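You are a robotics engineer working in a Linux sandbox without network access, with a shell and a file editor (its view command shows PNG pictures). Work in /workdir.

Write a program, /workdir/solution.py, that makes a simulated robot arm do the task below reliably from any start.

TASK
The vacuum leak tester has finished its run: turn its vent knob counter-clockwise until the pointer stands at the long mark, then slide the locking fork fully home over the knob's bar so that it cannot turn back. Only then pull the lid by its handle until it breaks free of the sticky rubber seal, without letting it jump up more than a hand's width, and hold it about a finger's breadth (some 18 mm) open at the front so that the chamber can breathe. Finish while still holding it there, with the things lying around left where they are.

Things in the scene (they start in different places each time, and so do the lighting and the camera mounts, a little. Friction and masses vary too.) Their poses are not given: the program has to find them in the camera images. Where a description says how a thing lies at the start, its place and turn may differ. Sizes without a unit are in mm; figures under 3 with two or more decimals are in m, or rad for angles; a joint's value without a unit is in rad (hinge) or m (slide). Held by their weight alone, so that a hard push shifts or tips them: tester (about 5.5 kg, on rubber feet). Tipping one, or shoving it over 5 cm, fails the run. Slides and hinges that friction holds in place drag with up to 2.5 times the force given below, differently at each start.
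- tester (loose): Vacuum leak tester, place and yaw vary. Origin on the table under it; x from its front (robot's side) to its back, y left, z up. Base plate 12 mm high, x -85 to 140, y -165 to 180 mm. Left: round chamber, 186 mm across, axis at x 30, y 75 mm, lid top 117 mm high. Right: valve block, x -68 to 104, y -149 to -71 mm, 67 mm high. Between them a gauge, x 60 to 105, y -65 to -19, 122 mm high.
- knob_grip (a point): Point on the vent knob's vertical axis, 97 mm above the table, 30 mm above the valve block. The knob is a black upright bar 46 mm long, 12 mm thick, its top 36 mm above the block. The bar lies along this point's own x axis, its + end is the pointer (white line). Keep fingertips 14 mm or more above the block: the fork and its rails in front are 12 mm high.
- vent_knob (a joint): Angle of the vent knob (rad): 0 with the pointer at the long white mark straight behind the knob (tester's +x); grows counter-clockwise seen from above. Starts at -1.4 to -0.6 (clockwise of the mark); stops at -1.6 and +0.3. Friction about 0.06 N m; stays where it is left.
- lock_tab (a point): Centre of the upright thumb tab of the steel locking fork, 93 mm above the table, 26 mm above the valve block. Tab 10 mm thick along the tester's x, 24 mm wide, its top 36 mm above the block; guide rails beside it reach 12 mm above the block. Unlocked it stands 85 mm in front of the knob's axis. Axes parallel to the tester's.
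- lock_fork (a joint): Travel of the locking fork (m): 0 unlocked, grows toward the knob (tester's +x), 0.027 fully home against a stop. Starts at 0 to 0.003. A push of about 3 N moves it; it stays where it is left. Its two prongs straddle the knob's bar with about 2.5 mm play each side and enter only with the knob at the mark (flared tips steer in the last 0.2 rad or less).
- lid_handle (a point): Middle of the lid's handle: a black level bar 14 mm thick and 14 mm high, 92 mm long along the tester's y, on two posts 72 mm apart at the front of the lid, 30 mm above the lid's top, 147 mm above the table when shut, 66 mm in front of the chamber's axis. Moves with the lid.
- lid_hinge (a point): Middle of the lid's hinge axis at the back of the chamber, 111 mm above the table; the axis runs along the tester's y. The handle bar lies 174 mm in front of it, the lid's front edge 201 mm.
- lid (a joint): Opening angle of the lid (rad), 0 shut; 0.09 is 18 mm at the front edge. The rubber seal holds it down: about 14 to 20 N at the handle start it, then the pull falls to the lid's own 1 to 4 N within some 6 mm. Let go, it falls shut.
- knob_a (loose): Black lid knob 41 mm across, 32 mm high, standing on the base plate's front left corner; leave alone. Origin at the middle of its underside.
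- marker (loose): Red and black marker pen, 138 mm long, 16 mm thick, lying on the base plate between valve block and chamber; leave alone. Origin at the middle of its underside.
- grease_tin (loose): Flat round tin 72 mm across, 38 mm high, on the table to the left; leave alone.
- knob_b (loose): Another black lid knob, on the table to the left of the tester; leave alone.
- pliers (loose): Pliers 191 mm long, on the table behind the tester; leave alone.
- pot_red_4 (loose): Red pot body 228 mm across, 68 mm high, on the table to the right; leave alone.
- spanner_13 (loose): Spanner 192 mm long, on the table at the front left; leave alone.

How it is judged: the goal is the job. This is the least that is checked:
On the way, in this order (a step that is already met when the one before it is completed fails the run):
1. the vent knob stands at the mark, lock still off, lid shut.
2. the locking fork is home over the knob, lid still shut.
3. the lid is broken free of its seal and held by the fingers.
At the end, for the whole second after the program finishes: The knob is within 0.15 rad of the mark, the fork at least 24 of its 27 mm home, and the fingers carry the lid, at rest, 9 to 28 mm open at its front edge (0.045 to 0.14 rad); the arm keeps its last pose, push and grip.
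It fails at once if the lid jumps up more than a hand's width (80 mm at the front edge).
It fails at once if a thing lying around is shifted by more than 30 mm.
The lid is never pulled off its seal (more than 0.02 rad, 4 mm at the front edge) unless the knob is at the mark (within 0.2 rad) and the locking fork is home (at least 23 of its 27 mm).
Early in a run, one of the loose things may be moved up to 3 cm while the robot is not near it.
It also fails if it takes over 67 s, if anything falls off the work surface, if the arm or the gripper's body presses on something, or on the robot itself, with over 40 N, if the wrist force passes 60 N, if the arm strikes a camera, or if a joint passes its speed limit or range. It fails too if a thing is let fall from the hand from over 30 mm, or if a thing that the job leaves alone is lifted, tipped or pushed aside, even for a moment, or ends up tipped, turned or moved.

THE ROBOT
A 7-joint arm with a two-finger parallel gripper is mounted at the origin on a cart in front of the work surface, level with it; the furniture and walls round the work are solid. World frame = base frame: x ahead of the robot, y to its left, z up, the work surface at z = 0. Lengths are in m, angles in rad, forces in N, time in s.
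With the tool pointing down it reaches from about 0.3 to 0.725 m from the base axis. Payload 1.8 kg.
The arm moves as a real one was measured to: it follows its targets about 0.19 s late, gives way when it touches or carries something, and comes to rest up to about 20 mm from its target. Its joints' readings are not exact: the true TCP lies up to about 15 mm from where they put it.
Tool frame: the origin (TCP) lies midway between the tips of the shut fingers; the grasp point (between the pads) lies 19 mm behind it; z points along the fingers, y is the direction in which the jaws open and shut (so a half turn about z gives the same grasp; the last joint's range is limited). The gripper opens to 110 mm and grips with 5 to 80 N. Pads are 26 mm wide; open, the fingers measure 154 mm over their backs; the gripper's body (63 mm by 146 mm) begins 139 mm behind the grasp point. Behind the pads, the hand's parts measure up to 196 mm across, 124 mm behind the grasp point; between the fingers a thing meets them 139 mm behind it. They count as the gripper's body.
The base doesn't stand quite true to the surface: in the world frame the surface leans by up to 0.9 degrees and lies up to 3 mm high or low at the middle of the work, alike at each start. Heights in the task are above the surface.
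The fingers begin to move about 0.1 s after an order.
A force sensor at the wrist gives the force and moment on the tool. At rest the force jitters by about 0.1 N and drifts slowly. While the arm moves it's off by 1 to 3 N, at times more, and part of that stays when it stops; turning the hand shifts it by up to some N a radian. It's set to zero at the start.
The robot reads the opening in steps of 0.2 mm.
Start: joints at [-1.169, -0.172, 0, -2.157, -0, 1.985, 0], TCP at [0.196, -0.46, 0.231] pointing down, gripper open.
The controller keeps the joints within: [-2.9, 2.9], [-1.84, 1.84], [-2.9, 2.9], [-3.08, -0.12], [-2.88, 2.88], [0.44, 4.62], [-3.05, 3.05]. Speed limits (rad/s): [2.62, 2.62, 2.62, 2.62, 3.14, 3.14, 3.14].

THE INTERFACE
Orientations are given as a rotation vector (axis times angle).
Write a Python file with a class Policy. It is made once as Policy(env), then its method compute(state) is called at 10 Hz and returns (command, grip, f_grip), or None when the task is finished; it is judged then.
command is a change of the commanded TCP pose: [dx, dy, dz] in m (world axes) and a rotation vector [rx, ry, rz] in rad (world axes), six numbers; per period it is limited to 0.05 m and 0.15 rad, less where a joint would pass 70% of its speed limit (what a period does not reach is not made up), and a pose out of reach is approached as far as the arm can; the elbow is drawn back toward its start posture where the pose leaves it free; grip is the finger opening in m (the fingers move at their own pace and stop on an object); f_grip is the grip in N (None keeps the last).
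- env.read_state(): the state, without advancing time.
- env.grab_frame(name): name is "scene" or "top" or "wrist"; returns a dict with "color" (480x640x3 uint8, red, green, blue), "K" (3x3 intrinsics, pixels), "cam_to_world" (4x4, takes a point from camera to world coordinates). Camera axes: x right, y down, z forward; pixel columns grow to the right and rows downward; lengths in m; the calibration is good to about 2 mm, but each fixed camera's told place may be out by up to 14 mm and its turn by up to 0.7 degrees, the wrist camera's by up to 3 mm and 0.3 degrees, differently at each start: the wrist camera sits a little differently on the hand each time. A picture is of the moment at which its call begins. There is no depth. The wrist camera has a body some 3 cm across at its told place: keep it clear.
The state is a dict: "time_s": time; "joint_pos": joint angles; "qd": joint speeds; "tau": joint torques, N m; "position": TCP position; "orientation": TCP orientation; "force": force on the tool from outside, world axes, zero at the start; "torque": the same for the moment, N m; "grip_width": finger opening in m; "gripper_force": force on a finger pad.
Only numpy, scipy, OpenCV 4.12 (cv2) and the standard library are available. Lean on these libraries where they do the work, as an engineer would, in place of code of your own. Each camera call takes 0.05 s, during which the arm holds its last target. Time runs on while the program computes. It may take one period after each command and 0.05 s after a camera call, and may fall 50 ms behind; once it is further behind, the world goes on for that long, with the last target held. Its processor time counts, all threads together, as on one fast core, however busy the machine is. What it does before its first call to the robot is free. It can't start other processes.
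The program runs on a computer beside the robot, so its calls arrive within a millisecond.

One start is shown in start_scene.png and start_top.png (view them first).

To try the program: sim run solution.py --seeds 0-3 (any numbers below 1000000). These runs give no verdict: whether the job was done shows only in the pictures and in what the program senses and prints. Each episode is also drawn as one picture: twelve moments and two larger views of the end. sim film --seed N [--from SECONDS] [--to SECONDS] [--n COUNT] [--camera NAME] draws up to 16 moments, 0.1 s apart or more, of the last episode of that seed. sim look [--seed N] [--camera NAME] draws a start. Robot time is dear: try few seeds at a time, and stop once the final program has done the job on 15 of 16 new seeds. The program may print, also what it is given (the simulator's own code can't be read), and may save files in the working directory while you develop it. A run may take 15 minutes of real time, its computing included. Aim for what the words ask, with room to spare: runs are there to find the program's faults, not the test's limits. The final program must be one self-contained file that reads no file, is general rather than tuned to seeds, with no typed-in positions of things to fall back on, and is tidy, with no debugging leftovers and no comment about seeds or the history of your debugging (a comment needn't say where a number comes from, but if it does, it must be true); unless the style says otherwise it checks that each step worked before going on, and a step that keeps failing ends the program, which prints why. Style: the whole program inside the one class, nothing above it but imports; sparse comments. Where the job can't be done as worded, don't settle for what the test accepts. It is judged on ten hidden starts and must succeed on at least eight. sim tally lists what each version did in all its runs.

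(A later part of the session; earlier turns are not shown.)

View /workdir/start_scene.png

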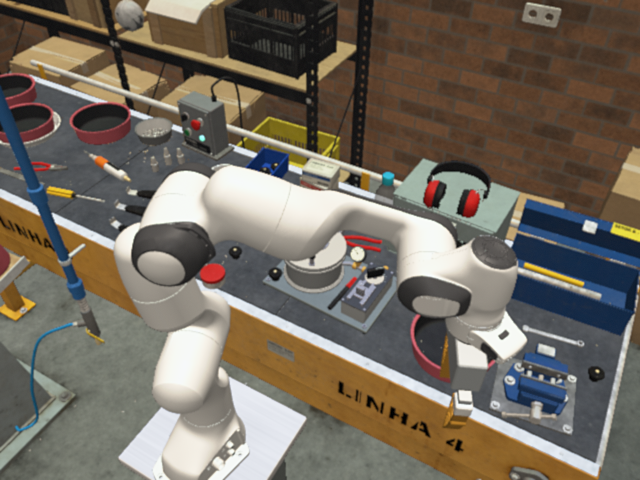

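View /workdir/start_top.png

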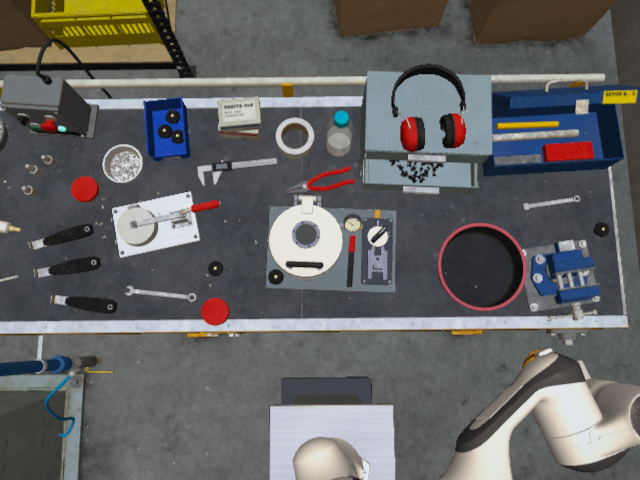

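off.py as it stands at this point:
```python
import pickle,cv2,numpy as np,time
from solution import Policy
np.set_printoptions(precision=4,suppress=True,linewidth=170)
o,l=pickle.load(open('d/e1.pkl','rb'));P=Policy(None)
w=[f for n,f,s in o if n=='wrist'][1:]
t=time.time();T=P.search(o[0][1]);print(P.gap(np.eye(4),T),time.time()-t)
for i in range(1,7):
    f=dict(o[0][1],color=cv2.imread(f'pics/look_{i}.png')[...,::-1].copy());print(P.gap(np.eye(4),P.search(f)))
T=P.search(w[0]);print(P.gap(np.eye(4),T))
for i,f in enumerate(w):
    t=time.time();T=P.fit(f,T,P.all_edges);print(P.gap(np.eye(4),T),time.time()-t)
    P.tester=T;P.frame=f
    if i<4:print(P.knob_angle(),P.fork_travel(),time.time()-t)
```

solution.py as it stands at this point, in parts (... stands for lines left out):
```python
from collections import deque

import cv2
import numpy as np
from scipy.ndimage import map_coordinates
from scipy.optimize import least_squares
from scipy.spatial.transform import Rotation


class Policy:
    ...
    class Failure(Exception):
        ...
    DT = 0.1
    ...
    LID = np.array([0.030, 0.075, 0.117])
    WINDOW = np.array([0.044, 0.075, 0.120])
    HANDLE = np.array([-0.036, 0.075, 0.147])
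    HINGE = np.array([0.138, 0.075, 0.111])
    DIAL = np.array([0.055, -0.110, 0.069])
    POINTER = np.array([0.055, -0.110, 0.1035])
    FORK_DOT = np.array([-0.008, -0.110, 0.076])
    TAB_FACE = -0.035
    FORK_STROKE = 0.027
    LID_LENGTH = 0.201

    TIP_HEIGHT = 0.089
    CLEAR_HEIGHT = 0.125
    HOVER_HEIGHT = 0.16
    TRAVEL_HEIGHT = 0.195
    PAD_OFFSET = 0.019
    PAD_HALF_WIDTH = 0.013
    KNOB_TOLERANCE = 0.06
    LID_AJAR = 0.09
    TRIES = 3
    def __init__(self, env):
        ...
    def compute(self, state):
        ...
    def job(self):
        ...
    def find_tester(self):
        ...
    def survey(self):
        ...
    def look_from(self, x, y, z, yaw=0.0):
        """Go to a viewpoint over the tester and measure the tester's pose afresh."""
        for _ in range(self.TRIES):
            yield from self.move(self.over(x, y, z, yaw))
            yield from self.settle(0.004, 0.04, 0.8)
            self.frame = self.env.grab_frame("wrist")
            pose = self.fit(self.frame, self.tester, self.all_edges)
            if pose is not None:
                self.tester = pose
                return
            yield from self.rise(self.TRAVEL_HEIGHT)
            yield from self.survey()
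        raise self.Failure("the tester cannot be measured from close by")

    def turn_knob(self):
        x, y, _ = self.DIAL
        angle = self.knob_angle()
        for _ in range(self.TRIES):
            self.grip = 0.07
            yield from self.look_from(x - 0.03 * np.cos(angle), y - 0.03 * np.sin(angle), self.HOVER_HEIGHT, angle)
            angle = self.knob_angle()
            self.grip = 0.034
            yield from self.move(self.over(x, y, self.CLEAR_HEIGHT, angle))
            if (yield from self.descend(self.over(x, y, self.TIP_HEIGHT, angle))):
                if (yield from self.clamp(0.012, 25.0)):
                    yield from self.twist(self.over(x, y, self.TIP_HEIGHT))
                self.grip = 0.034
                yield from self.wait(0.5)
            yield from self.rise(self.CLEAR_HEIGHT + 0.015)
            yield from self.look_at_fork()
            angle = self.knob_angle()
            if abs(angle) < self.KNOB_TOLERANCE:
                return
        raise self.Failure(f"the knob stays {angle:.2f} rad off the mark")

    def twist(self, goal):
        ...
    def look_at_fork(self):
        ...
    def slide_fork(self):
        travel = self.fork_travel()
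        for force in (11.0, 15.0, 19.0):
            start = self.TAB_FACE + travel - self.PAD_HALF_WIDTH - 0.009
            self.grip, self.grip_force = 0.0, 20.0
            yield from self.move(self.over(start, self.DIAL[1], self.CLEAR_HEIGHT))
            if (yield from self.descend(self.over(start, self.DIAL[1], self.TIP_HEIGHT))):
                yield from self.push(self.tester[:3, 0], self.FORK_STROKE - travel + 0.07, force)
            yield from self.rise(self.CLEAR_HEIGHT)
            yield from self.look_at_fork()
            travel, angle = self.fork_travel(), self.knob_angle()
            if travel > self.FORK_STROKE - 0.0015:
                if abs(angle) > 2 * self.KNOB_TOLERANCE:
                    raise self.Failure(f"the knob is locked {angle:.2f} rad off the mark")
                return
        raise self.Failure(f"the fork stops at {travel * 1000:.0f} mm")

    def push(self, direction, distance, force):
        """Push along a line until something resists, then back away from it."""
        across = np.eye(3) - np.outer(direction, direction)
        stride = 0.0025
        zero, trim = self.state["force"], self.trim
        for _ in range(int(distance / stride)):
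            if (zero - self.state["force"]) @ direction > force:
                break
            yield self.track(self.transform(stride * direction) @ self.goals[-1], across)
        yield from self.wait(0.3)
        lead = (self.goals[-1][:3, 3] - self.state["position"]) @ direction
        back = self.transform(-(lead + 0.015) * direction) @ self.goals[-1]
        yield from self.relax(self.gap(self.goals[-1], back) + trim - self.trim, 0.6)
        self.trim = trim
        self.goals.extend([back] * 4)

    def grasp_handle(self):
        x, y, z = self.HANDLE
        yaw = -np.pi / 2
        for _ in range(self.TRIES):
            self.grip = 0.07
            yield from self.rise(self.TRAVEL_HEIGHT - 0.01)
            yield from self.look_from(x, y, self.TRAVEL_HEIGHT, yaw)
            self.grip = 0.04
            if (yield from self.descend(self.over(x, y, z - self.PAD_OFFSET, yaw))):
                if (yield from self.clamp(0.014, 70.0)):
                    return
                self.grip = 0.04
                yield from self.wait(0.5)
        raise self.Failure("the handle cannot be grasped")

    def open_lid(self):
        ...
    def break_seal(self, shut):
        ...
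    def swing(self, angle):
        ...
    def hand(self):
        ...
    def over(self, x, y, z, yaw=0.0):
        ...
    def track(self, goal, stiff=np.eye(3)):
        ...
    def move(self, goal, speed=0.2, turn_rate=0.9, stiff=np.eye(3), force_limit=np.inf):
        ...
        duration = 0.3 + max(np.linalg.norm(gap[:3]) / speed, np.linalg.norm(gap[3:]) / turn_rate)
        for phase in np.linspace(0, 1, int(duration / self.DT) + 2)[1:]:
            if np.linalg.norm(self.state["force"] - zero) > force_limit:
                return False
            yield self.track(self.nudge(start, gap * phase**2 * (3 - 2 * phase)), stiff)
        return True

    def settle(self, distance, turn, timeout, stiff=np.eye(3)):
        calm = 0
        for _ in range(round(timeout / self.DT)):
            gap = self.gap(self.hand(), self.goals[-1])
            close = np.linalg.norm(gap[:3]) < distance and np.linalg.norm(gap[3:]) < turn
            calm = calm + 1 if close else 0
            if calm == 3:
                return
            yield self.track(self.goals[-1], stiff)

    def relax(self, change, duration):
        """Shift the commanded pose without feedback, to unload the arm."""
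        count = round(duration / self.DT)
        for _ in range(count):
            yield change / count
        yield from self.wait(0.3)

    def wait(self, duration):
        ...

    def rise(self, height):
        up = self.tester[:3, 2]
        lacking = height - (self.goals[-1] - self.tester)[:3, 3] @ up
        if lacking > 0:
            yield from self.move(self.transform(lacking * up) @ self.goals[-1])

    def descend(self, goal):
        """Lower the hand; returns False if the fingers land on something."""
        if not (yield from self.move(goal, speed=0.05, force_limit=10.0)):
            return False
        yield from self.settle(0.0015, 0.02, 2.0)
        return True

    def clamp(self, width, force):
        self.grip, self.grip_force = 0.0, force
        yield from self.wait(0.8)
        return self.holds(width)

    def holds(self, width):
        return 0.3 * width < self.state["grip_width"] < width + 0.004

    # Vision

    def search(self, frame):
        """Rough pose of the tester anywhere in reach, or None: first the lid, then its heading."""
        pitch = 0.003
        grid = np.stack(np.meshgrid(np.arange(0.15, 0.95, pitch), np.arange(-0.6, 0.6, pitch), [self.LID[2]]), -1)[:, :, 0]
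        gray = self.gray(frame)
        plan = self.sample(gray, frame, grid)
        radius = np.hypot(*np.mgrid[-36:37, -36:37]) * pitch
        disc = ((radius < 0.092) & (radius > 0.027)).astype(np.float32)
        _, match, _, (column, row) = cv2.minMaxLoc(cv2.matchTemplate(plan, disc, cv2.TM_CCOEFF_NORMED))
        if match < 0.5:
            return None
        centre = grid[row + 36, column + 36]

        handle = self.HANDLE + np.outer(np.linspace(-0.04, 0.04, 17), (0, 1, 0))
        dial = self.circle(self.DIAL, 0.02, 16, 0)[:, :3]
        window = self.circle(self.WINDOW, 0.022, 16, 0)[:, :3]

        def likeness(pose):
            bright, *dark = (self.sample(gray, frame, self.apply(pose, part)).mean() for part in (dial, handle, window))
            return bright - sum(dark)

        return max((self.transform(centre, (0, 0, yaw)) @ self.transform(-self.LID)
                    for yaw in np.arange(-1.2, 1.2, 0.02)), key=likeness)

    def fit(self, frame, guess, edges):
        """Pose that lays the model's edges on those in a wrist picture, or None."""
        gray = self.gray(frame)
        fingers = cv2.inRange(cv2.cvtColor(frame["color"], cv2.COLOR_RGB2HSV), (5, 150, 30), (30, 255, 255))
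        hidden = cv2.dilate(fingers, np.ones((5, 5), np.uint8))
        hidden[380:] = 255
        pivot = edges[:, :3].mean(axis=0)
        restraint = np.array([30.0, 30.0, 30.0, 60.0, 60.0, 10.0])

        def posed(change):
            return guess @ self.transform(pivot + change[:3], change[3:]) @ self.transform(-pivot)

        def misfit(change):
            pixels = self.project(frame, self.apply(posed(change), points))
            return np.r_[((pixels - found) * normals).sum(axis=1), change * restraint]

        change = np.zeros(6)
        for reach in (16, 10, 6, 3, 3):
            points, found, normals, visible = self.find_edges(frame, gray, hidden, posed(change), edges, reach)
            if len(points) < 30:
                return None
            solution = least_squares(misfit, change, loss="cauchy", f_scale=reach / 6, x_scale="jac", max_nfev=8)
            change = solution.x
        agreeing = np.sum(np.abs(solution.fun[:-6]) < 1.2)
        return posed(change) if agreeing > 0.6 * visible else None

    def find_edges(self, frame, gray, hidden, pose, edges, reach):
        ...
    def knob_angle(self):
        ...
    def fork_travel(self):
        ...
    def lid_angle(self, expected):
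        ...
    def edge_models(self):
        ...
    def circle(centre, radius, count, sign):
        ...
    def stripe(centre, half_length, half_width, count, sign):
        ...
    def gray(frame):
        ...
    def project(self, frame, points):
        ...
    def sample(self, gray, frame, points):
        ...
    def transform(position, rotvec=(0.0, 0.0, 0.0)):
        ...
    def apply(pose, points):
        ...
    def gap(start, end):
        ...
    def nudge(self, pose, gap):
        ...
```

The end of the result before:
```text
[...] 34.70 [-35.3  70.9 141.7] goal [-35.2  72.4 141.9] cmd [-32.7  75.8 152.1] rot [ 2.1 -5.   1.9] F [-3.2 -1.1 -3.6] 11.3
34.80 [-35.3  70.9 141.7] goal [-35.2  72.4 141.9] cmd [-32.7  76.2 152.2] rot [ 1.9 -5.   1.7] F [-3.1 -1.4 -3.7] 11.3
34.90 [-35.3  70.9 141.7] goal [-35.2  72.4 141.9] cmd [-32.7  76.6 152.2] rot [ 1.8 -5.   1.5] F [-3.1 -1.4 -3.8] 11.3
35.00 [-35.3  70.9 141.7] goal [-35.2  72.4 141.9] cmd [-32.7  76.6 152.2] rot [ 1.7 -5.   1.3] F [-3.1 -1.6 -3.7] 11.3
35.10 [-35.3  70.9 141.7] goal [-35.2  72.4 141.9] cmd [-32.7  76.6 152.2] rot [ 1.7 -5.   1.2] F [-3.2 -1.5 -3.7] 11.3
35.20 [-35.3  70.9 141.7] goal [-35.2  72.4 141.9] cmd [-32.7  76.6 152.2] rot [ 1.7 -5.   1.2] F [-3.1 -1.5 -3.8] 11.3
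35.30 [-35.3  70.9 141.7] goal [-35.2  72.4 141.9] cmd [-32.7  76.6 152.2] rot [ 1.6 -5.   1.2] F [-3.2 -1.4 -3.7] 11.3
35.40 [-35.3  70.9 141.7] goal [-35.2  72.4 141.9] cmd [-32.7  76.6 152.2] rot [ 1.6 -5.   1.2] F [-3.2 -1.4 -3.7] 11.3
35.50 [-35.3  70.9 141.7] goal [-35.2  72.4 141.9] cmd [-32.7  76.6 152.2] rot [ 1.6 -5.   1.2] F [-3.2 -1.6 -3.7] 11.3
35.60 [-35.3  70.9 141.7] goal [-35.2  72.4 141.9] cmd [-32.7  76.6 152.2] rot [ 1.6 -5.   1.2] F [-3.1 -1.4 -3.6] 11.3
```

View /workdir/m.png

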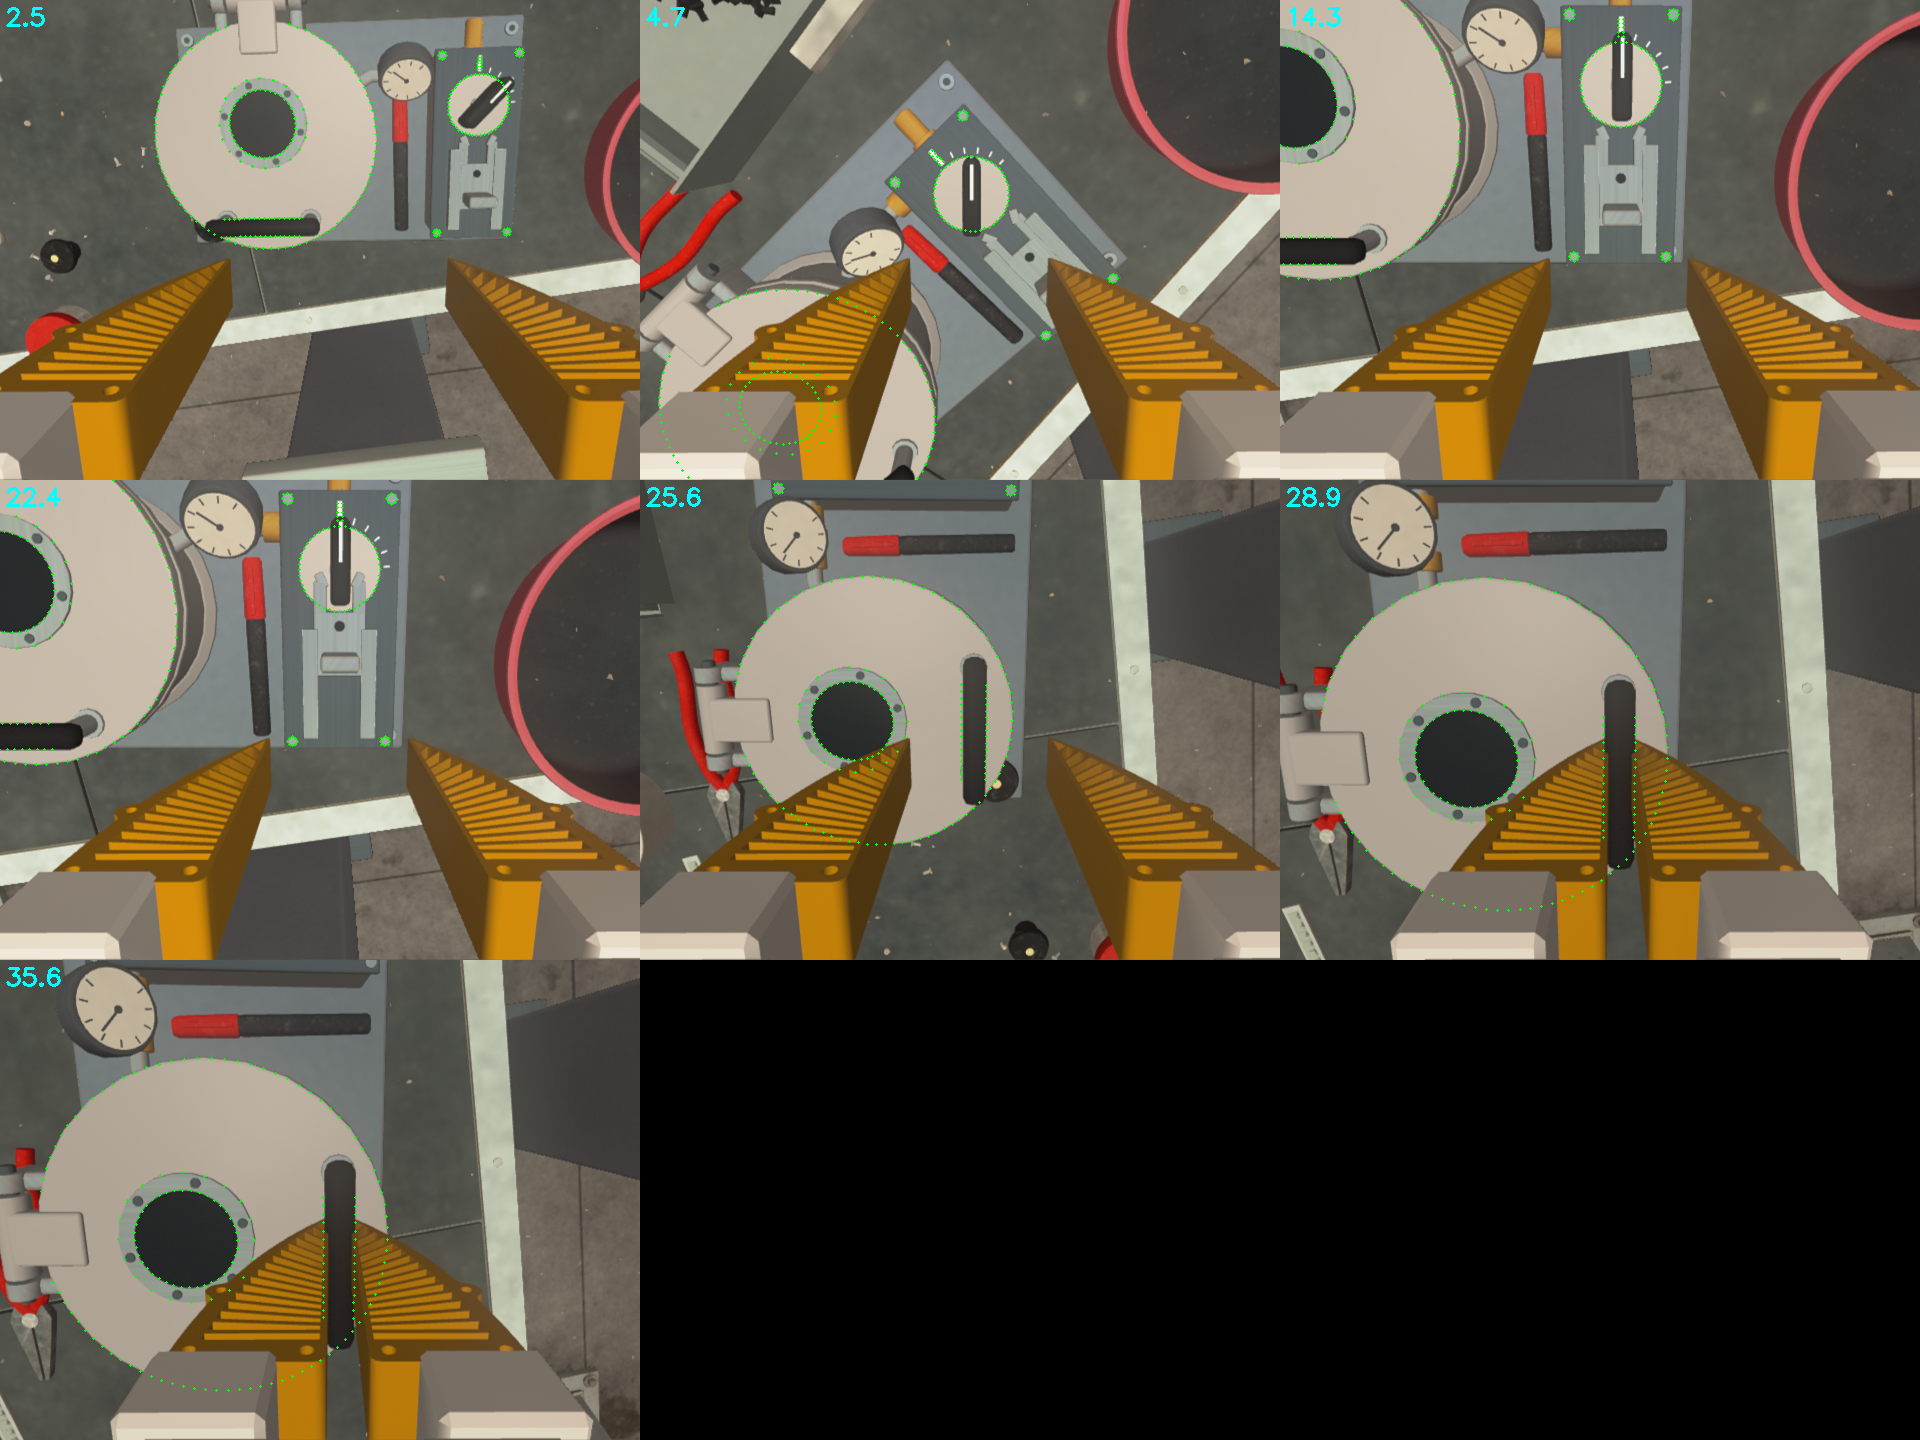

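```bash
cd /workdir; python3 - <<'E'
s=open('solution.py').read()
def rep(a,b):
    global s
    assert s.count(a)==1,a
    s=s.replace(a,b)
def between(a,b,new):
    global s
    i=s.index(a);j=s.index(b,i);s=s[:i]+new+s[j:]
between('        lead = (self.goals','    def grasp_handle','''        yield from self.withdraw(0.015 * (self.tester[:3, 2] - direction), trim)

''')
between('    def relax(','    def wait(','''    def withdraw(self, shift, trim):
        """Back out of a contact, and undo what the integral term gathered in it."""
        goal = self.goals[-1].copy()
        goal[:3, 3] = self.state["position"] + shift
        change = self.gap(self.goals[-1], goal) + trim - self.trim
        for _ in range(6):
            yield change / 6
        self.trim = trim
        self.goals.extend([goal] * 4)
        yield from self.wait(0.3)

''')
between('    def move(','    def settle(','''    def move(self, goal, speed=0.2, turn_rate=0.9, stiff=np.eye(3)):
        start = self.goals[-1]
        gap = self.gap(start, goal)
        duration = 0.3 + max(np.linalg.norm(gap[:3]) / speed, np.linalg.norm(gap[3:]) / turn_rate)
        for phase in np.linspace(0, 1, int(duration / self.DT) + 2)[1:]:
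            yield self.track(self.nudge(start, gap * phase**2 * (3 - 2 * phase)), stiff)

''')
between('    def descend(','    def clamp(','''    def descend(self, goal):
        """Lower the hand; backs off and returns False if it lands on something or misses the goal."""
        up, zero, trim = self.tester[:3, 2], self.state["force"], self.trim
        for command in chain(self.move(goal, speed=0.04), self.settle(0.0015, 0.02, 2.0)):
            yield command
            if (self.state["force"] - zero) @ up > 7.0:
                break
        else:
            if np.linalg.norm(goal[:3, 3] - self.state["position"]) < 0.005:
                return True
        yield from self.withdraw(0.015 * up, trim)
        return False

''')
rep("from collections import deque\n","from collections import deque\nfrom itertools import chain\n")
rep("TIP_HEIGHT = 0.089","TIP_HEIGHT = 0.090")
rep("""            yield from self.move(self.over(x, y, self.CLEAR_HEIGHT, angle))
""","""            yield from self.line_up(self.over(x, y, self.CLEAR_HEIGHT, angle))
""")
rep("yield from self.move(self.over(start,","yield from self.line_up(self.over(start,")
rep("""    def descend(""","""    def line_up(self, goal):
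        yield from self.move(goal, speed=0.1)
        yield from self.settle(0.004, 0.04, 0.8)

    def descend(""")
rep("""            yield from self.move(self.over(x, y, z, yaw))
            yield from self.settle(0.004, 0.04, 0.8)
""","""            yield from self.line_up(self.over(x, y, z, yaw))
""")
rep("self.move(goal, speed=0.1)","self.move(goal, speed=0.15)")
open('solution.py','w').write(s)
E
cat >> wrap.txt <<'E'
E
cat > summ.py <<'E'
import pickle,sys,numpy as np,cv2
from solution import Policy
P=Policy(None);ims=[]
for n in sys.argv[1:]:
    log,fits=pickle.load(open(n,'rb'))
    h=np.array([P.apply(np.linalg.inv(T),st['position']) for st,r,g,T in log if T is not None])*1e3
    t=np.array([st['time_s'] for st,*_ in log]);tg=fits[-2][0]['time_s']
    near=(abs(h[:,1]+110)<30)&(t>3)
    tips=[]
    st,f,*_=fits[0];m=cv2.inRange(cv2.cvtColor(f['color'],cv2.COLOR_RGB2HSV),(5,150,30),(30,255,255))
    print(n,'min z over block %.1f'%(h[near,2].min()-67),'min z lid %.1f'%(h[(t>tg-3),2].min()-117),'peak rise %.1f'%(h[t>=tg,2].max()-h[t>=tg,2][1]),'final rise %.1f'%(h[-1,2]-h[t>=tg,2][1]),'last cmds',[round(s['position'][2]*1e3,1) for s,*_ in log[-6:]])
    for k in (0,-4,-1):
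        st,f,g,e,p=fits[k];im=f['color'][...,::-1].copy()
        for u in P.project(f,P.apply(g if p is None else p,e[:,:3])): cv2.circle(im,tuple(int(x) for x in u.round()),1,(0,0,255) if p is None else (0,255,0),-1)
        ims.append(cv2.resize(im,(512,384),interpolation=cv2.INTER_AREA))
cv2.imwrite('m.png',np.hstack([np.vstack(ims[i:i+3]) for i in range(0,len(ims),3)]))
E
cat solution.py wrap.txt > dev.py; sim run dev.py --seeds 2-5 | tee o.txt; python3 summ.py $(grep -o 'd/r.*pkl' o.txt)
```

View /workdir/m.png

```text
seed 2: ran (37.85 s)
  peaks (forces smoothed over 0.04 s; joint_speed as a share of its limit): {'wrist_N': 21.24, 'joint_speed': 0.4}
  printed:
      fit 2.6 None 0.036
      fit 3.6 [-0.008  -0.0077  0.0076 -0.0251 -0.0095  0.1369] 0.03
    find_tester 0.0-3.6 None tcp [  2.7   6.4 322.9] F [-0.3  1.3  0.3] w 110.0
      knob -0.856
      fit 6.0 [-0.001   0.0081 -0.0012  0.0077  0.0056  0.0076] 0.034
      knob -0.852
    descend 7.3-9.0 True tcp [  55.5 -110.8   90.1] F [0.2 0.5 0. ] w 34.0
    clamp 9.0-9.8 True tcp [  58.5 -108.4   89.9] F [-0.4  1.8  2. ] w 9.9
    twist 9.8-12.2 None tcp [  58.5 -108.3   89.9] F [-0.1  1.1  0.6] w 9.9
      fit 14.7 [ 0.0005 -0.0023 -0.0006 -0.0011  0.0002  0.0007] 0.024
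      knob -0.012
    turn_knob 3.6-14.7 None tcp [ -46.2 -105.   161.8] F [0.1 1.5 0.2] w 70.0
      fork 0.0025
    descend 15.9-18.1 True tcp [ -54.6 -110.    90. ] F [-0.1  1.3  0.2] w 0.5
    push 18.1-22.1 None tcp [ -26.8 -113.1   98.2] F [-0.6  1.2  0.9] w 0.5
      fit 23.6 [ 0.0001  0.0003  0.      0.0019 -0.0016 -0.0008] 0.027
      fork 0.0271
      knob -0.007
    slide_fork 14.7-23.6 None tcp [ -46.2 -108.5  158.6] F [-0.1  1.4  0.1] w 70.0
      fit 26.9 [ 0.0008  0.0045  0.0037 -0.0009  0.0003 -0.0013] 0.028
    descend 26.9-29.6 True tcp [-35.9  75.  128. ] F [-0.2 -0.5  0.5] w 40.1
    clamp 29.6-30.4 True tcp [-33.8  75.  127.9] F [ 0.2 -0.3  0.2] w 11.3
    grasp_handle 23.6-30.4 None tcp [-33.8  75.  127.9] F [ 0.2 -0.3  0.2] w 11.3
      fit 30.4 [ 0.0002  0.0035 -0.0005  0.0075  0.003   0.0017] 0.028
    break_seal 30.4-34.3 None tcp [-32.1  72.1 139.6] F [ 3.2 -0.1 -4.3] w 11.1
      fit 36.5 [-0.0005 -0.0014  0.0003 -0.003  -0.0026 -0.0105] 0.028
      lid 0.0896
    Holding the lid 18 mm open.
    open_lid 30.4-36.5 None tcp [-32.8  71.5 142.6] F [ 0.1 -2.4 -6.3] w 11.3
    d/r006_49216.pkl
seed 3: ran (38.4 s)
  peaks (forces smoothed over 0.04 s; joint_speed as a share of its limit): {'wrist_N': 21.15, 'joint_speed': 0.41}
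  printed:
      fit 2.8 [-0.0056 -0.0091  0.0093 -0.0228 -0.0061  0.0992] 0.029
    find_tester 0.0-2.8 None tcp [-21.3 -18.3 275.1] F [-1.1  0.1 -0.4] w 110.0
      knob -0.872
      fit 5.0 [ 0.0001  0.0042 -0.0009  0.006  -0.0018  0.0051] 0.03
      knob -0.868
    descend 6.2-7.8 True tcp [  55.5 -110.    90.9] F [-0.4 -0.1 -0.2] w 34.0
    clamp 7.8-8.7 True tcp [  57.  -108.7   90.5] F [-1.6  0.5  2.8] w 9.7
    twist 8.7-11.1 None tcp [  57.6 -107.2   90.6] F [-1.6 -1.5  0.8] w 9.7
      fit 13.8 [-0.0002  0.0006  0.0002  0.0059  0.0044 -0.    ] 0.028
      knob -0.004
    turn_knob 2.8-13.8 None tcp [ -47.2 -108.   159.6] F [-1.3 -0.3 -0.2] w 70.0
      fork 0.0028
    descend 14.9-17.0 True tcp [ -54.4 -109.8   90.2] F [-1.3  0.2 -0.1] w 0.5
    push 17.0-21.0 None tcp [ -29.4 -112.2   98.7] F [-1.3  0.3 -0. ] w 0.5
      fit 22.6 [ 0.     -0.     -0.     -0.0009 -0.0004 -0.0004] 0.024
      fork 0.0271
      knob -0.008
    slide_fork 13.8-22.6 None tcp [ -47.8 -108.7  158. ] F [-1.1  0.1 -0.1] w 70.0
      fit 25.9 [ 0.0019  0.001   0.0033 -0.0033 -0.0081 -0.0014] 0.037
    descend 25.9-28.7 True tcp [-35.8  75.  128.4] F [ 0.2  0.  -0.3] w 40.1
    clamp 28.7-29.5 True tcp [-35.3  75.1 127.9] F [-1.1 -0.5  2.2] w 11.3
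    grasp_handle 22.6-29.5 None tcp [-35.3  75.1 127.9] F [-1.1 -0.5  2.2] w 11.3
      fit 29.5 [-0.0015  0.0035 -0.0001  0.0077  0.0067 -0.0048] 0.028
    break_seal 29.5-33.5 None tcp [-32.6  71.7 139.7] F [ 2.5 -0.2 -2.9] w 11.1
      fit 37.0 [-0.0001 -0.0016  0.0001 -0.0053 -0.0035 -0.0091] 0.024
      lid 0.0878
    Holding the lid 18 mm open.
    open_lid 29.5-37.0 None tcp [-33.3  71.  142. ] F [-0.7 -1.3 -5.3] w 11.3
    d/r005_54511.pkl
seed 4: ran (38.55 s, 0.05 s of it while the program computed)
  peaks (forces smoothed over 0.04 s; joint_speed as a share of its limit): {'wrist_N': 21.88, 'joint_speed': 0.41}
  printed:
      fit 2.9 [-0.0024 -0.0069  0.0065 -0.0194 -0.009   0.1018] 0.028
    find_tester 0.0-2.9 None tcp [-26.2   4.  278.8] F [ 3.2 -0.6 -0.3] w 110.0
      knob -0.648
      fit 5.2 [-0.0008  0.0032 -0.0011  0.0009  0.0047  0.0054] 0.026
      knob -0.655
    descend 6.4-8.4 True tcp [  54.7 -111.3   90.2] F [ 1.5 -0.7 -0. ] w 34.0
    clamp 8.4-9.2 True tcp [  57.1 -108.2   90. ] F [0.1 0.3 3.7] w 9.9
    twist 9.2-11.3 None tcp [  57.5 -107.2   90.1] F [2.5 2.  1.1] w 9.9
      fit 14.2 [-0.0001  0.0012 -0.0001  0.0073  0.0006 -0.0002] 0.027
      knob -0.004
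    turn_knob 2.9-14.2 None tcp [ -47.8 -108.5  161.5] F [ 2.9 -1.1  0.2] w 70.0
      fork 0.0017
    descend 15.2-17.4 True tcp [ -55.5 -109.9   90.3] F [ 3.  -0.7  0.3] w 0.5
    push 17.4-21.4 None tcp [ -30.1 -113.1   98.6] F [ 3.  -0.8  0.2] w 0.5
      fit 22.9 [ 0.0001  0.0002  0.      0.0008 -0.0011 -0.0001] 0.024
      fork 0.0271
      knob 0.004
    slide_fork 14.2-22.9 None tcp [ -47.7 -108.4  158.6] F [ 3.3 -0.7 -0.4] w 70.0
      fit 26.3 [ 0.0014  0.0009  0.0031 -0.0016 -0.008  -0.0008] 0.028
    descend 26.3-29.1 True tcp [-35.8  75.  128.3] F [-0.3  0.2  0.3] w 40.1
    clamp 29.1-29.9 True tcp [-34.7  75.1 128. ] F [-1.1  0.   1.2] w 11.3
    grasp_handle 22.9-29.9 None tcp [-34.7  75.1 128. ] F [-1.1  0.   1.2] w 11.3
      fit 29.9 [-0.0006  0.0034 -0.0003  0.0076  0.0042  0.0022] 0.031
    break_seal 29.9-33.9 None tcp [-32.4  72.1 140.3] F [ 2.5  0.6 -2.7] w 11.1
      fit 37.2 [-0.0003 -0.0014  0.0001 -0.0021 -0.0004 -0.0059] 0.027
      lid 0.0896
    Holding the lid 18 mm open.
    open_lid 29.9-37.2 None tcp [-33.5  71.6 142.4] F [-0.4 -3.1 -5.1] w 11.3
    d/r007_51545.pkl
seed 5: ran (37.36 s, 0.06 s of it while the program computed)
  peaks (forces smoothed over 0.04 s; joint_speed as a share of its limit): {'wrist_N': 21.82, 'joint_speed': 0.41}
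  printed:
      fit 2.5 [ 0.0003 -0.004   0.0067 -0.0217 -0.0011  0.0178] 0.028
    find_tester 0.0-2.5 None tcp [-28.6 -11.7 279.7] F [-1.1 -1.5  0.1] w 110.0
      knob -0.764
      fit 4.8 [-0.001   0.0034 -0.0015  0.0039  0.0019  0.0064] 0.028
      knob -0.752
    descend 6.3-7.9 True tcp [  55.5 -110.    90.5] F [ 0.1 -0.3 -0.1] w 34.0
    clamp 7.9-8.7 True tcp [  57.8 -108.    90.3] F [-0.1  1.4  2. ] w 9.9
    twist 8.7-10.9 None tcp [  59.  -105.1   90.4] F [-0.3  1.6  1. ] w 9.9
      fit 13.5 [ 0.0022  0.0009  0.0006  0.0052 -0.0028 -0.0008] 0.028
      knob -0.008
    turn_knob 2.5-13.5 None tcp [ -48.4 -111.1  160.6] F [-0.9 -1.4 -0.1] w 70.0
      fork 0.0005
    descend 14.7-16.8 True tcp [ -56.6 -109.2   90. ] F [-1.2 -1.1  0.2] w 0.5
    push 16.8-20.9 None tcp [ -31.2 -110.    97.6] F [-1.  -1.1  0.4] w 0.5
      fit 22.4 [ 0.0001  0.0002 -0.      0.0013 -0.001  -0.    ] 0.024
      fork 0.027
      knob 0.0
    slide_fork 13.5-22.4 None tcp [ -45.  -110.3  159.3] F [-1.1 -0.8 -0.1] w 70.0
      fit 25.8 [-0.0022  0.0009  0.0028 -0.0058 -0.0026 -0.0016] 0.032
    descend 25.8-28.6 True tcp [-35.8  75.1 128.4] F [ 1.4 -0.1  0.1] w 40.1
    clamp 28.6-29.4 True tcp [-34.8  75.1 128. ] F [ 0.8 -0.6  0.9] w 11.3
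    grasp_handle 22.4-29.4 None tcp [-34.8  75.1 128. ] F [ 0.8 -0.6  0.9] w 11.3
      fit 29.4 [0.0001 0.0035 0.0001 0.009  0.0032 0.0022] 0.028
    break_seal 29.4-33.4 None tcp [-31.5  72.1 139.4] F [ 4.1 -1.1 -3.1] w 11.1
      fit 36.0 [-0.0007 -0.0013  0.0002 -0.0019  0.0019 -0.0048] 0.029
      lid 0.0902
    Holding the lid 18 mm open.
    open_lid 29.4-36.0 None tcp [-32.2  71.3 142.2] F [ 0.8 -0.4 -5.3] w 11.3
    d/r004_48806.pkl
seed 2 drawn, picture: /workdir/pics/film_8_2.png
seed 3 drawn, picture: /workdir/pics/film_8_3.png
seed 4 drawn, picture: /workdir/pics/film_8_4.png
seed 5 drawn, picture: /workdir/pics/film_8_5.png
4 run
d/r006_49216.pkl min z over block 20.9 min z lid 10.6 peak rise 15.0 final rise 15.0 last cmds [np.float64(150.9), np.float64(150.9), np.float64(150.9), np.float64(150.9), np.float64(150.9), np.float64(150.9)]
d/r005_54511.pkl min z over block 20.9 min z lid 10.1 peak rise 15.0 final rise 14.9 last cmds [np.float64(153.1), np.float64(153.1), np.float64(153.1), np.float64(153.1), np.float64(153.1), np.float64(153.1)]
d/r007_51545.pkl min z over block 20.9 min z lid 10.6 peak rise 14.8 final rise 14.8 last cmds [np.float64(149.7), np.float64(149.7), np.float64(149.7), np.float64(149.7), np.float64(149.7), np.float64(149.7)]
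d/r004_48806.pkl min z over block 20.3 min z lid 10.1 peak rise 15.1 final rise 15.1 last cmds [np.float64(150.3), np.float64(150.3), np.float64(150.3), np.float64(150.3), np.float64(150.3), np.float64(150.3)]
```

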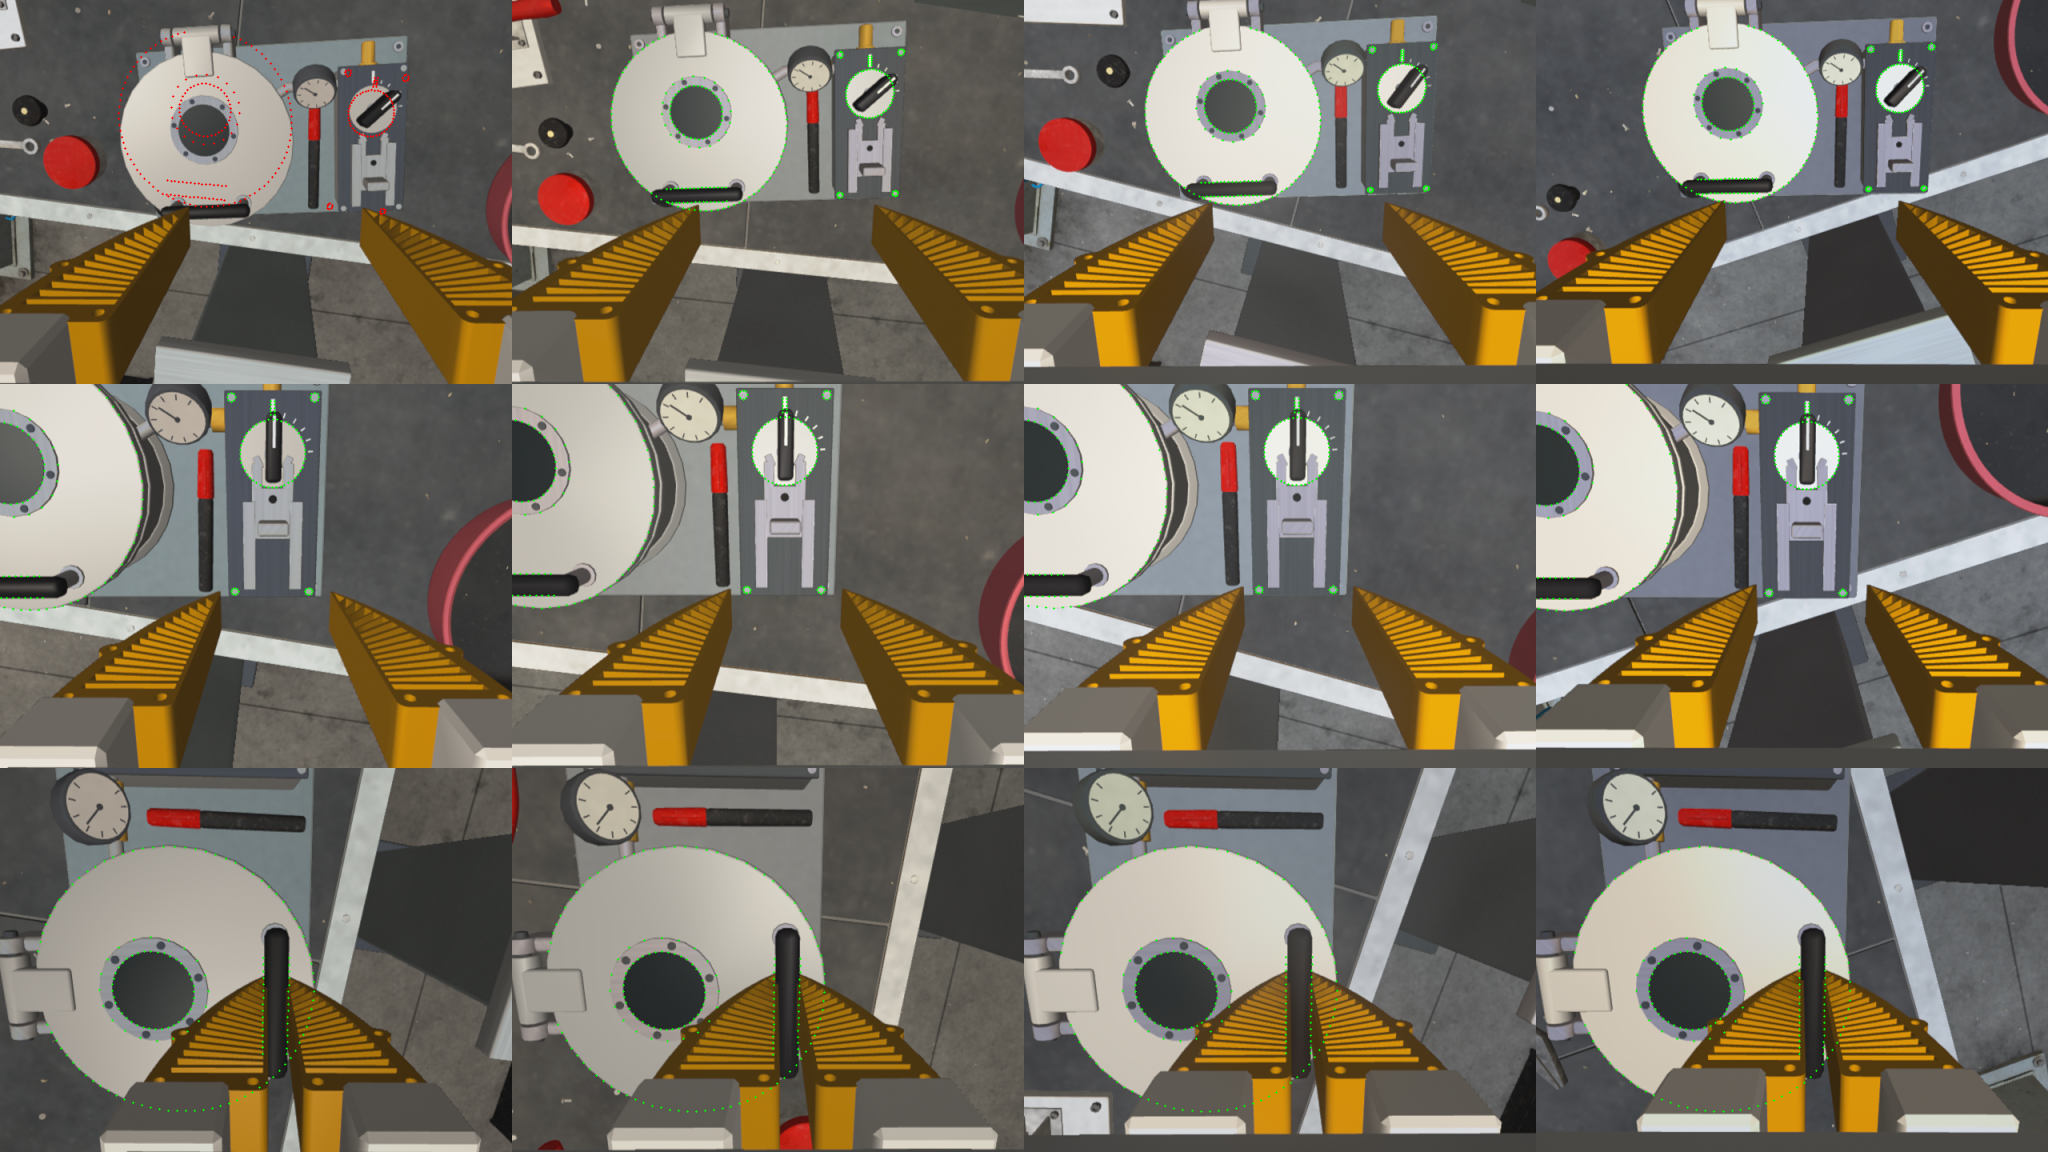

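```bash
cd /workdir; python3 - <<'E'
s=open('solution.py').read()
def rep(a,b):
    global s
    assert s.count(a)==1,a
    s=s.replace(a,b)
rep("""        disc = ((radius < 0.092) & (radius > 0.027)).astype(np.float32)
""","""        # Bright rim on a dark ground; the middle, with its off-centre window, is left neutral.
        rim, ground = (radius > 0.06) & (radius < 0.092), (radius >= 0.092) & (radius < 0.108)
        disc = (rim / rim.mean() - ground / ground.mean()).astype(np.float32)
""")
rep("if match < 0.5:","if match < 0.4:")
rep("for reach in (16, 10, 6, 3, 3)","for reach in (20, 14, 10, 6, 3, 3)")
open('solution.py','w').write(s)
E
cat > off2.py <<'E'
import pickle,glob,cv2,numpy as np
from scipy.optimize import least_squares
from solution import Policy
np.set_printoptions(precision=4,suppress=True,linewidth=170)
P=Policy(None);mm=cv2.minMaxLoc
def spy(a):
    r=mm(a);print('  match %.2f'%r[1],end=' ');return r
cv2.minMaxLoc=spy
o,l=pickle.load(open('d/e1.pkl','rb'))
for i in range(1,7):
    f=dict(o[0][1],color=cv2.imread(f'pics/look_{i}.png')[...,::-1].copy());print(P.gap(np.eye(4),P.search(f)))
rng=np.random.default_rng(0)
for n in sorted(glob.glob('d/r*.pkl'))[1:]:
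    log,fits=pickle.load(open(n,'rb'));print(n)
    for st,f,g,e,p in fits:
        if st['time_s']<3.7 and st['position'][2]>.25:
            g=P.search(f);q=P.fit(f,g,P.all_edges);print(None if q is None else P.gap(g@P.transform(P.LID),q@P.transform(P.LID)))
    out=[]
    for st,f,g,e,p in fits:
        if p is None: continue
        c=[0,0,0]
        for k in range(12):
            g=p@P.transform(rng.normal(0,.005,3),rng.normal(0,[.005,.005,.02]));q=P.fit(f,g,e)
            c[1 if q is None else 0 if np.linalg.norm(P.gap(q@np.linalg.inv(p)@P.transform(st['position']),P.transform(st['position']))[:3])<.003 else 2]+=1
        out.append(c)
    print('  ok/rejected/wrong',out)
    (s0,f0,_,_,p0),(s1,f1,_,_,p1)=fits[-2:]
    C0=np.linalg.inv(p0)@f0['cam_to_world'];C1=np.linalg.inv(p1)@f1['cam_to_world']
    a=cv2.cvtColor(f0['color'],cv2.COLOR_RGB2GRAY);b=cv2.cvtColor(f1['color'],cv2.COLOR_RGB2GRAY)
    red=cv2.inRange(f0['color'],(130,0,0),(255,80,80));red[120:]=0;red[:,:150]=0;red[:,420:]=0;v,u=np.nonzero(red)
    u0=np.array([u.max(),round(v[u>u.max()-6].mean())]);t=a[u0[1]-14:u0[1]+15,u0[0]-25:u0[0]+26]
    ta=f0['color'][u0[1]-14:u0[1]+15,u0[0]-25:u0[0]+26];u1=np.array(mm(cv2.matchTemplate(f1['color'][:130],ta,cv2.TM_CCOEFF_NORMED))[3])+[25,14]
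    d=C0[:3,:3]@np.linalg.solve(f0['K'],np.r_[u0,1]);X=C0[:3,3]+d*(.024-C0[2,3])/d[2];P.tester=np.eye(4)
    r=least_squares(lambda th:P.project(dict(f1,cam_to_world=P.swing(th[0])@C1),X)-u1,[.05]);print('  lid angle from marker',r.x,r.fun)
E
python3 off2.py
```

View /workdir/pics/film_8_5.png

```text
  match 0.39 
Traceback (most recent call last):
  File "/workdir/off2.py", line 11, in <module>
    f=dict(o[0][1],color=cv2.imread(f'pics/look_{i}.png')[...,::-1].copy());print(P.gap(np.eye(4),P.search(f)))
                                                                                  ~~~~~^^^^^^^^^^^^^^^^^^^^^^^
  File "/workdir/solution.py", line 473, in gap
    turn = Rotation.from_matrix(end[:3, :3] @ start[:3, :3].T)
                                ~~~^^^^^^^^
TypeError: 'NoneType' object is not subscriptable
```

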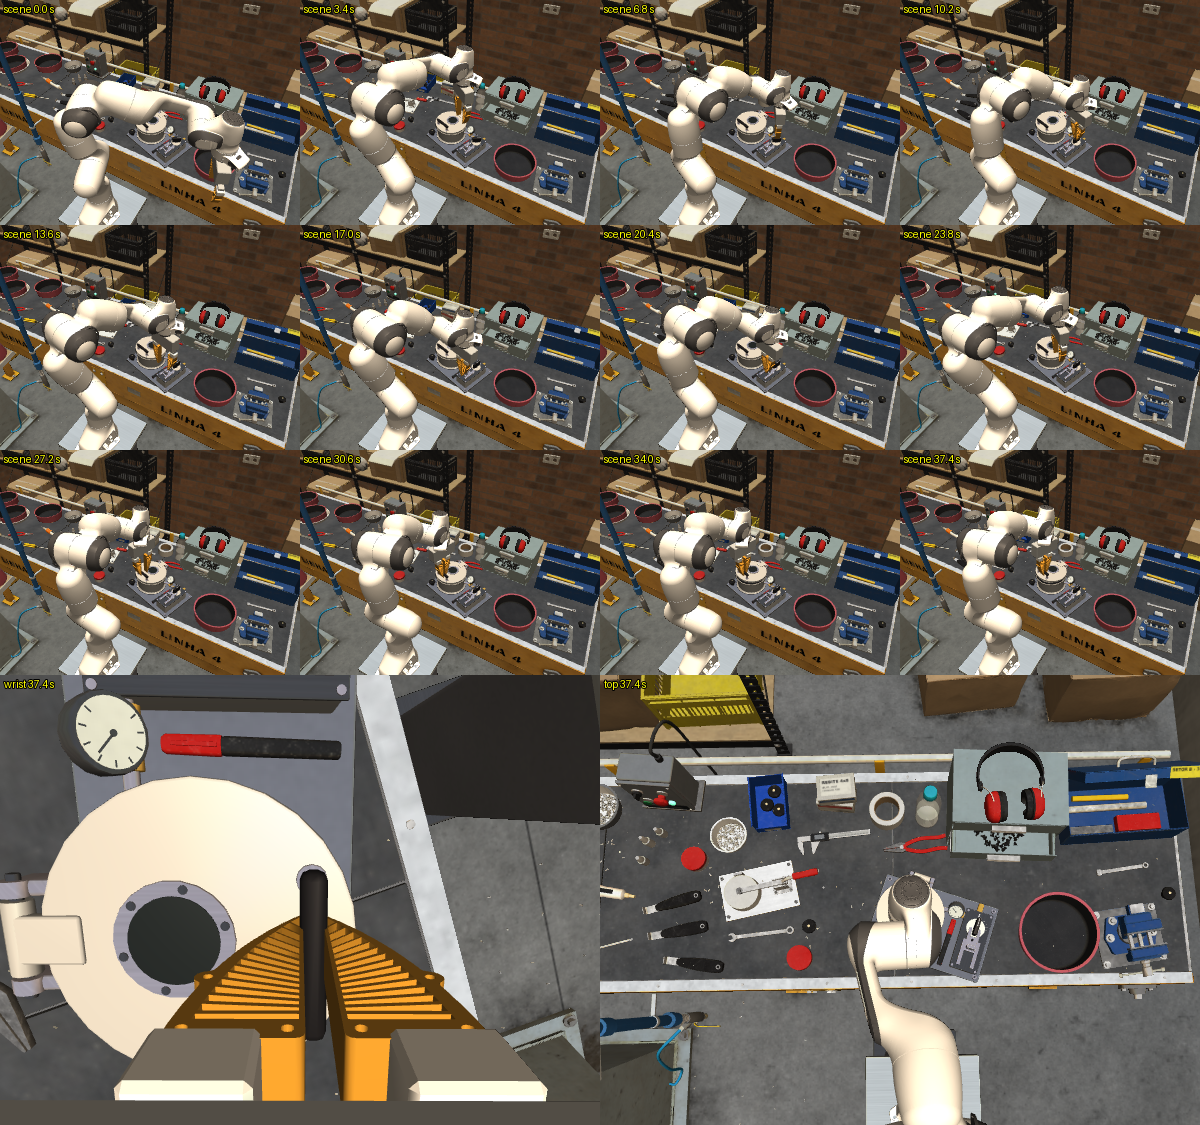

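```bash
cd /workdir; python3 - <<'E'
s=open('solution.py').read()
i=s.index("        radius = np.hypot(*np.mgrid");j=s.index("        centre = grid[row")
s=s[:i]+'''        around = (np.arange(-36, 37) + 1j * np.arange(-36, 37)[:, None]) * pitch
        windows = (self.WINDOW[0] - self.LID[0]) * np.exp(1j * np.linspace(-1.0, 1.0, 7))
        discs = [((abs(around) < 0.092) & (abs(around - window) > 0.03)).astype(np.float32) for window in windows]
        matches = np.max([cv2.matchTemplate(plan, disc, cv2.TM_CCOEFF_NORMED) for disc in discs], axis=0)
        _, match, _, (column, row) = cv2.minMaxLoc(matches)
        if match < 0.5:
            return None
'''+s[j:]
open('solution.py','w').write(s)
E
python3 off2.py; wc -l solution.py
```

```text
  match 0.76 [ 0.5211 -0.0414  0.      0.      0.     -0.18  ]
  match 0.70 [0.4713 0.0112 0.     0.     0.     0.16  ]
  match 0.76 [0.5192 0.0449 0.     0.     0.     0.12  ]
  match 0.78 [0.4583 0.1058 0.     0.     0.     0.26  ]
  match 0.83 [ 0.4537 -0.0247  0.      0.      0.     -0.34  ]
  match 0.84 [ 0.4697 -0.0056  0.      0.      0.     -0.1   ]
d/r003_53771.pkl
  match 0.74 [-0.0015 -0.0013  0.0072 -0.0214 -0.0013  0.012 ]
  ok/rejected/wrong [[12, 0, 0], [12, 0, 0], [12, 0, 0], [12, 0, 0], [12, 0, 0], [12, 0, 0], [12, 0, 0]]
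  lid angle from marker [0.0912] [0.0715 0.3856]
d/r004_48806.pkl
  match 0.79 [-0.001  -0.0006  0.0055 -0.0217 -0.0011  0.0178]
  ok/rejected/wrong [[12, 0, 0], [12, 0, 0], [12, 0, 0], [12, 0, 0], [12, 0, 0], [12, 0, 0], [11, 1, 0]]
  lid angle from marker [0.0916] [0.0861 0.4446]
d/r005_54511.pkl
  match 0.72 [-0.0021 -0.001   0.0077 -0.0226 -0.0068  0.0192]
  ok/rejected/wrong [[12, 0, 0], [12, 0, 0], [12, 0, 0], [12, 0, 0], [12, 0, 0], [12, 0, 0], [12, 0, 0]]
  lid angle from marker [0.1015] [-0.0308 -0.1772]
d/r006_49216.pkl
  match 0.68 [-0.0207 -0.0062  0.0055 -0.0253 -0.0074  0.1397]
  match 0.69 None
  ok/rejected/wrong [[12, 0, 0], [12, 0, 0], [12, 0, 0], [12, 0, 0], [12, 0, 0], [11, 1, 0], [12, 0, 0]]
  lid angle from marker [0.1051] [0.0204 0.1188]
d/r007_51545.pkl
  match 0.72 [-0.0087 -0.0005  0.005  -0.0191 -0.009   0.0819]
  ok/rejected/wrong [[12, 0, 0], [12, 0, 0], [11, 1, 0], [12, 0, 0], [12, 0, 0], [12, 0, 0], [12, 0, 0]]
  lid angle from marker [0.1004] [-0.0043 -0.0235]
477 solution.py
```

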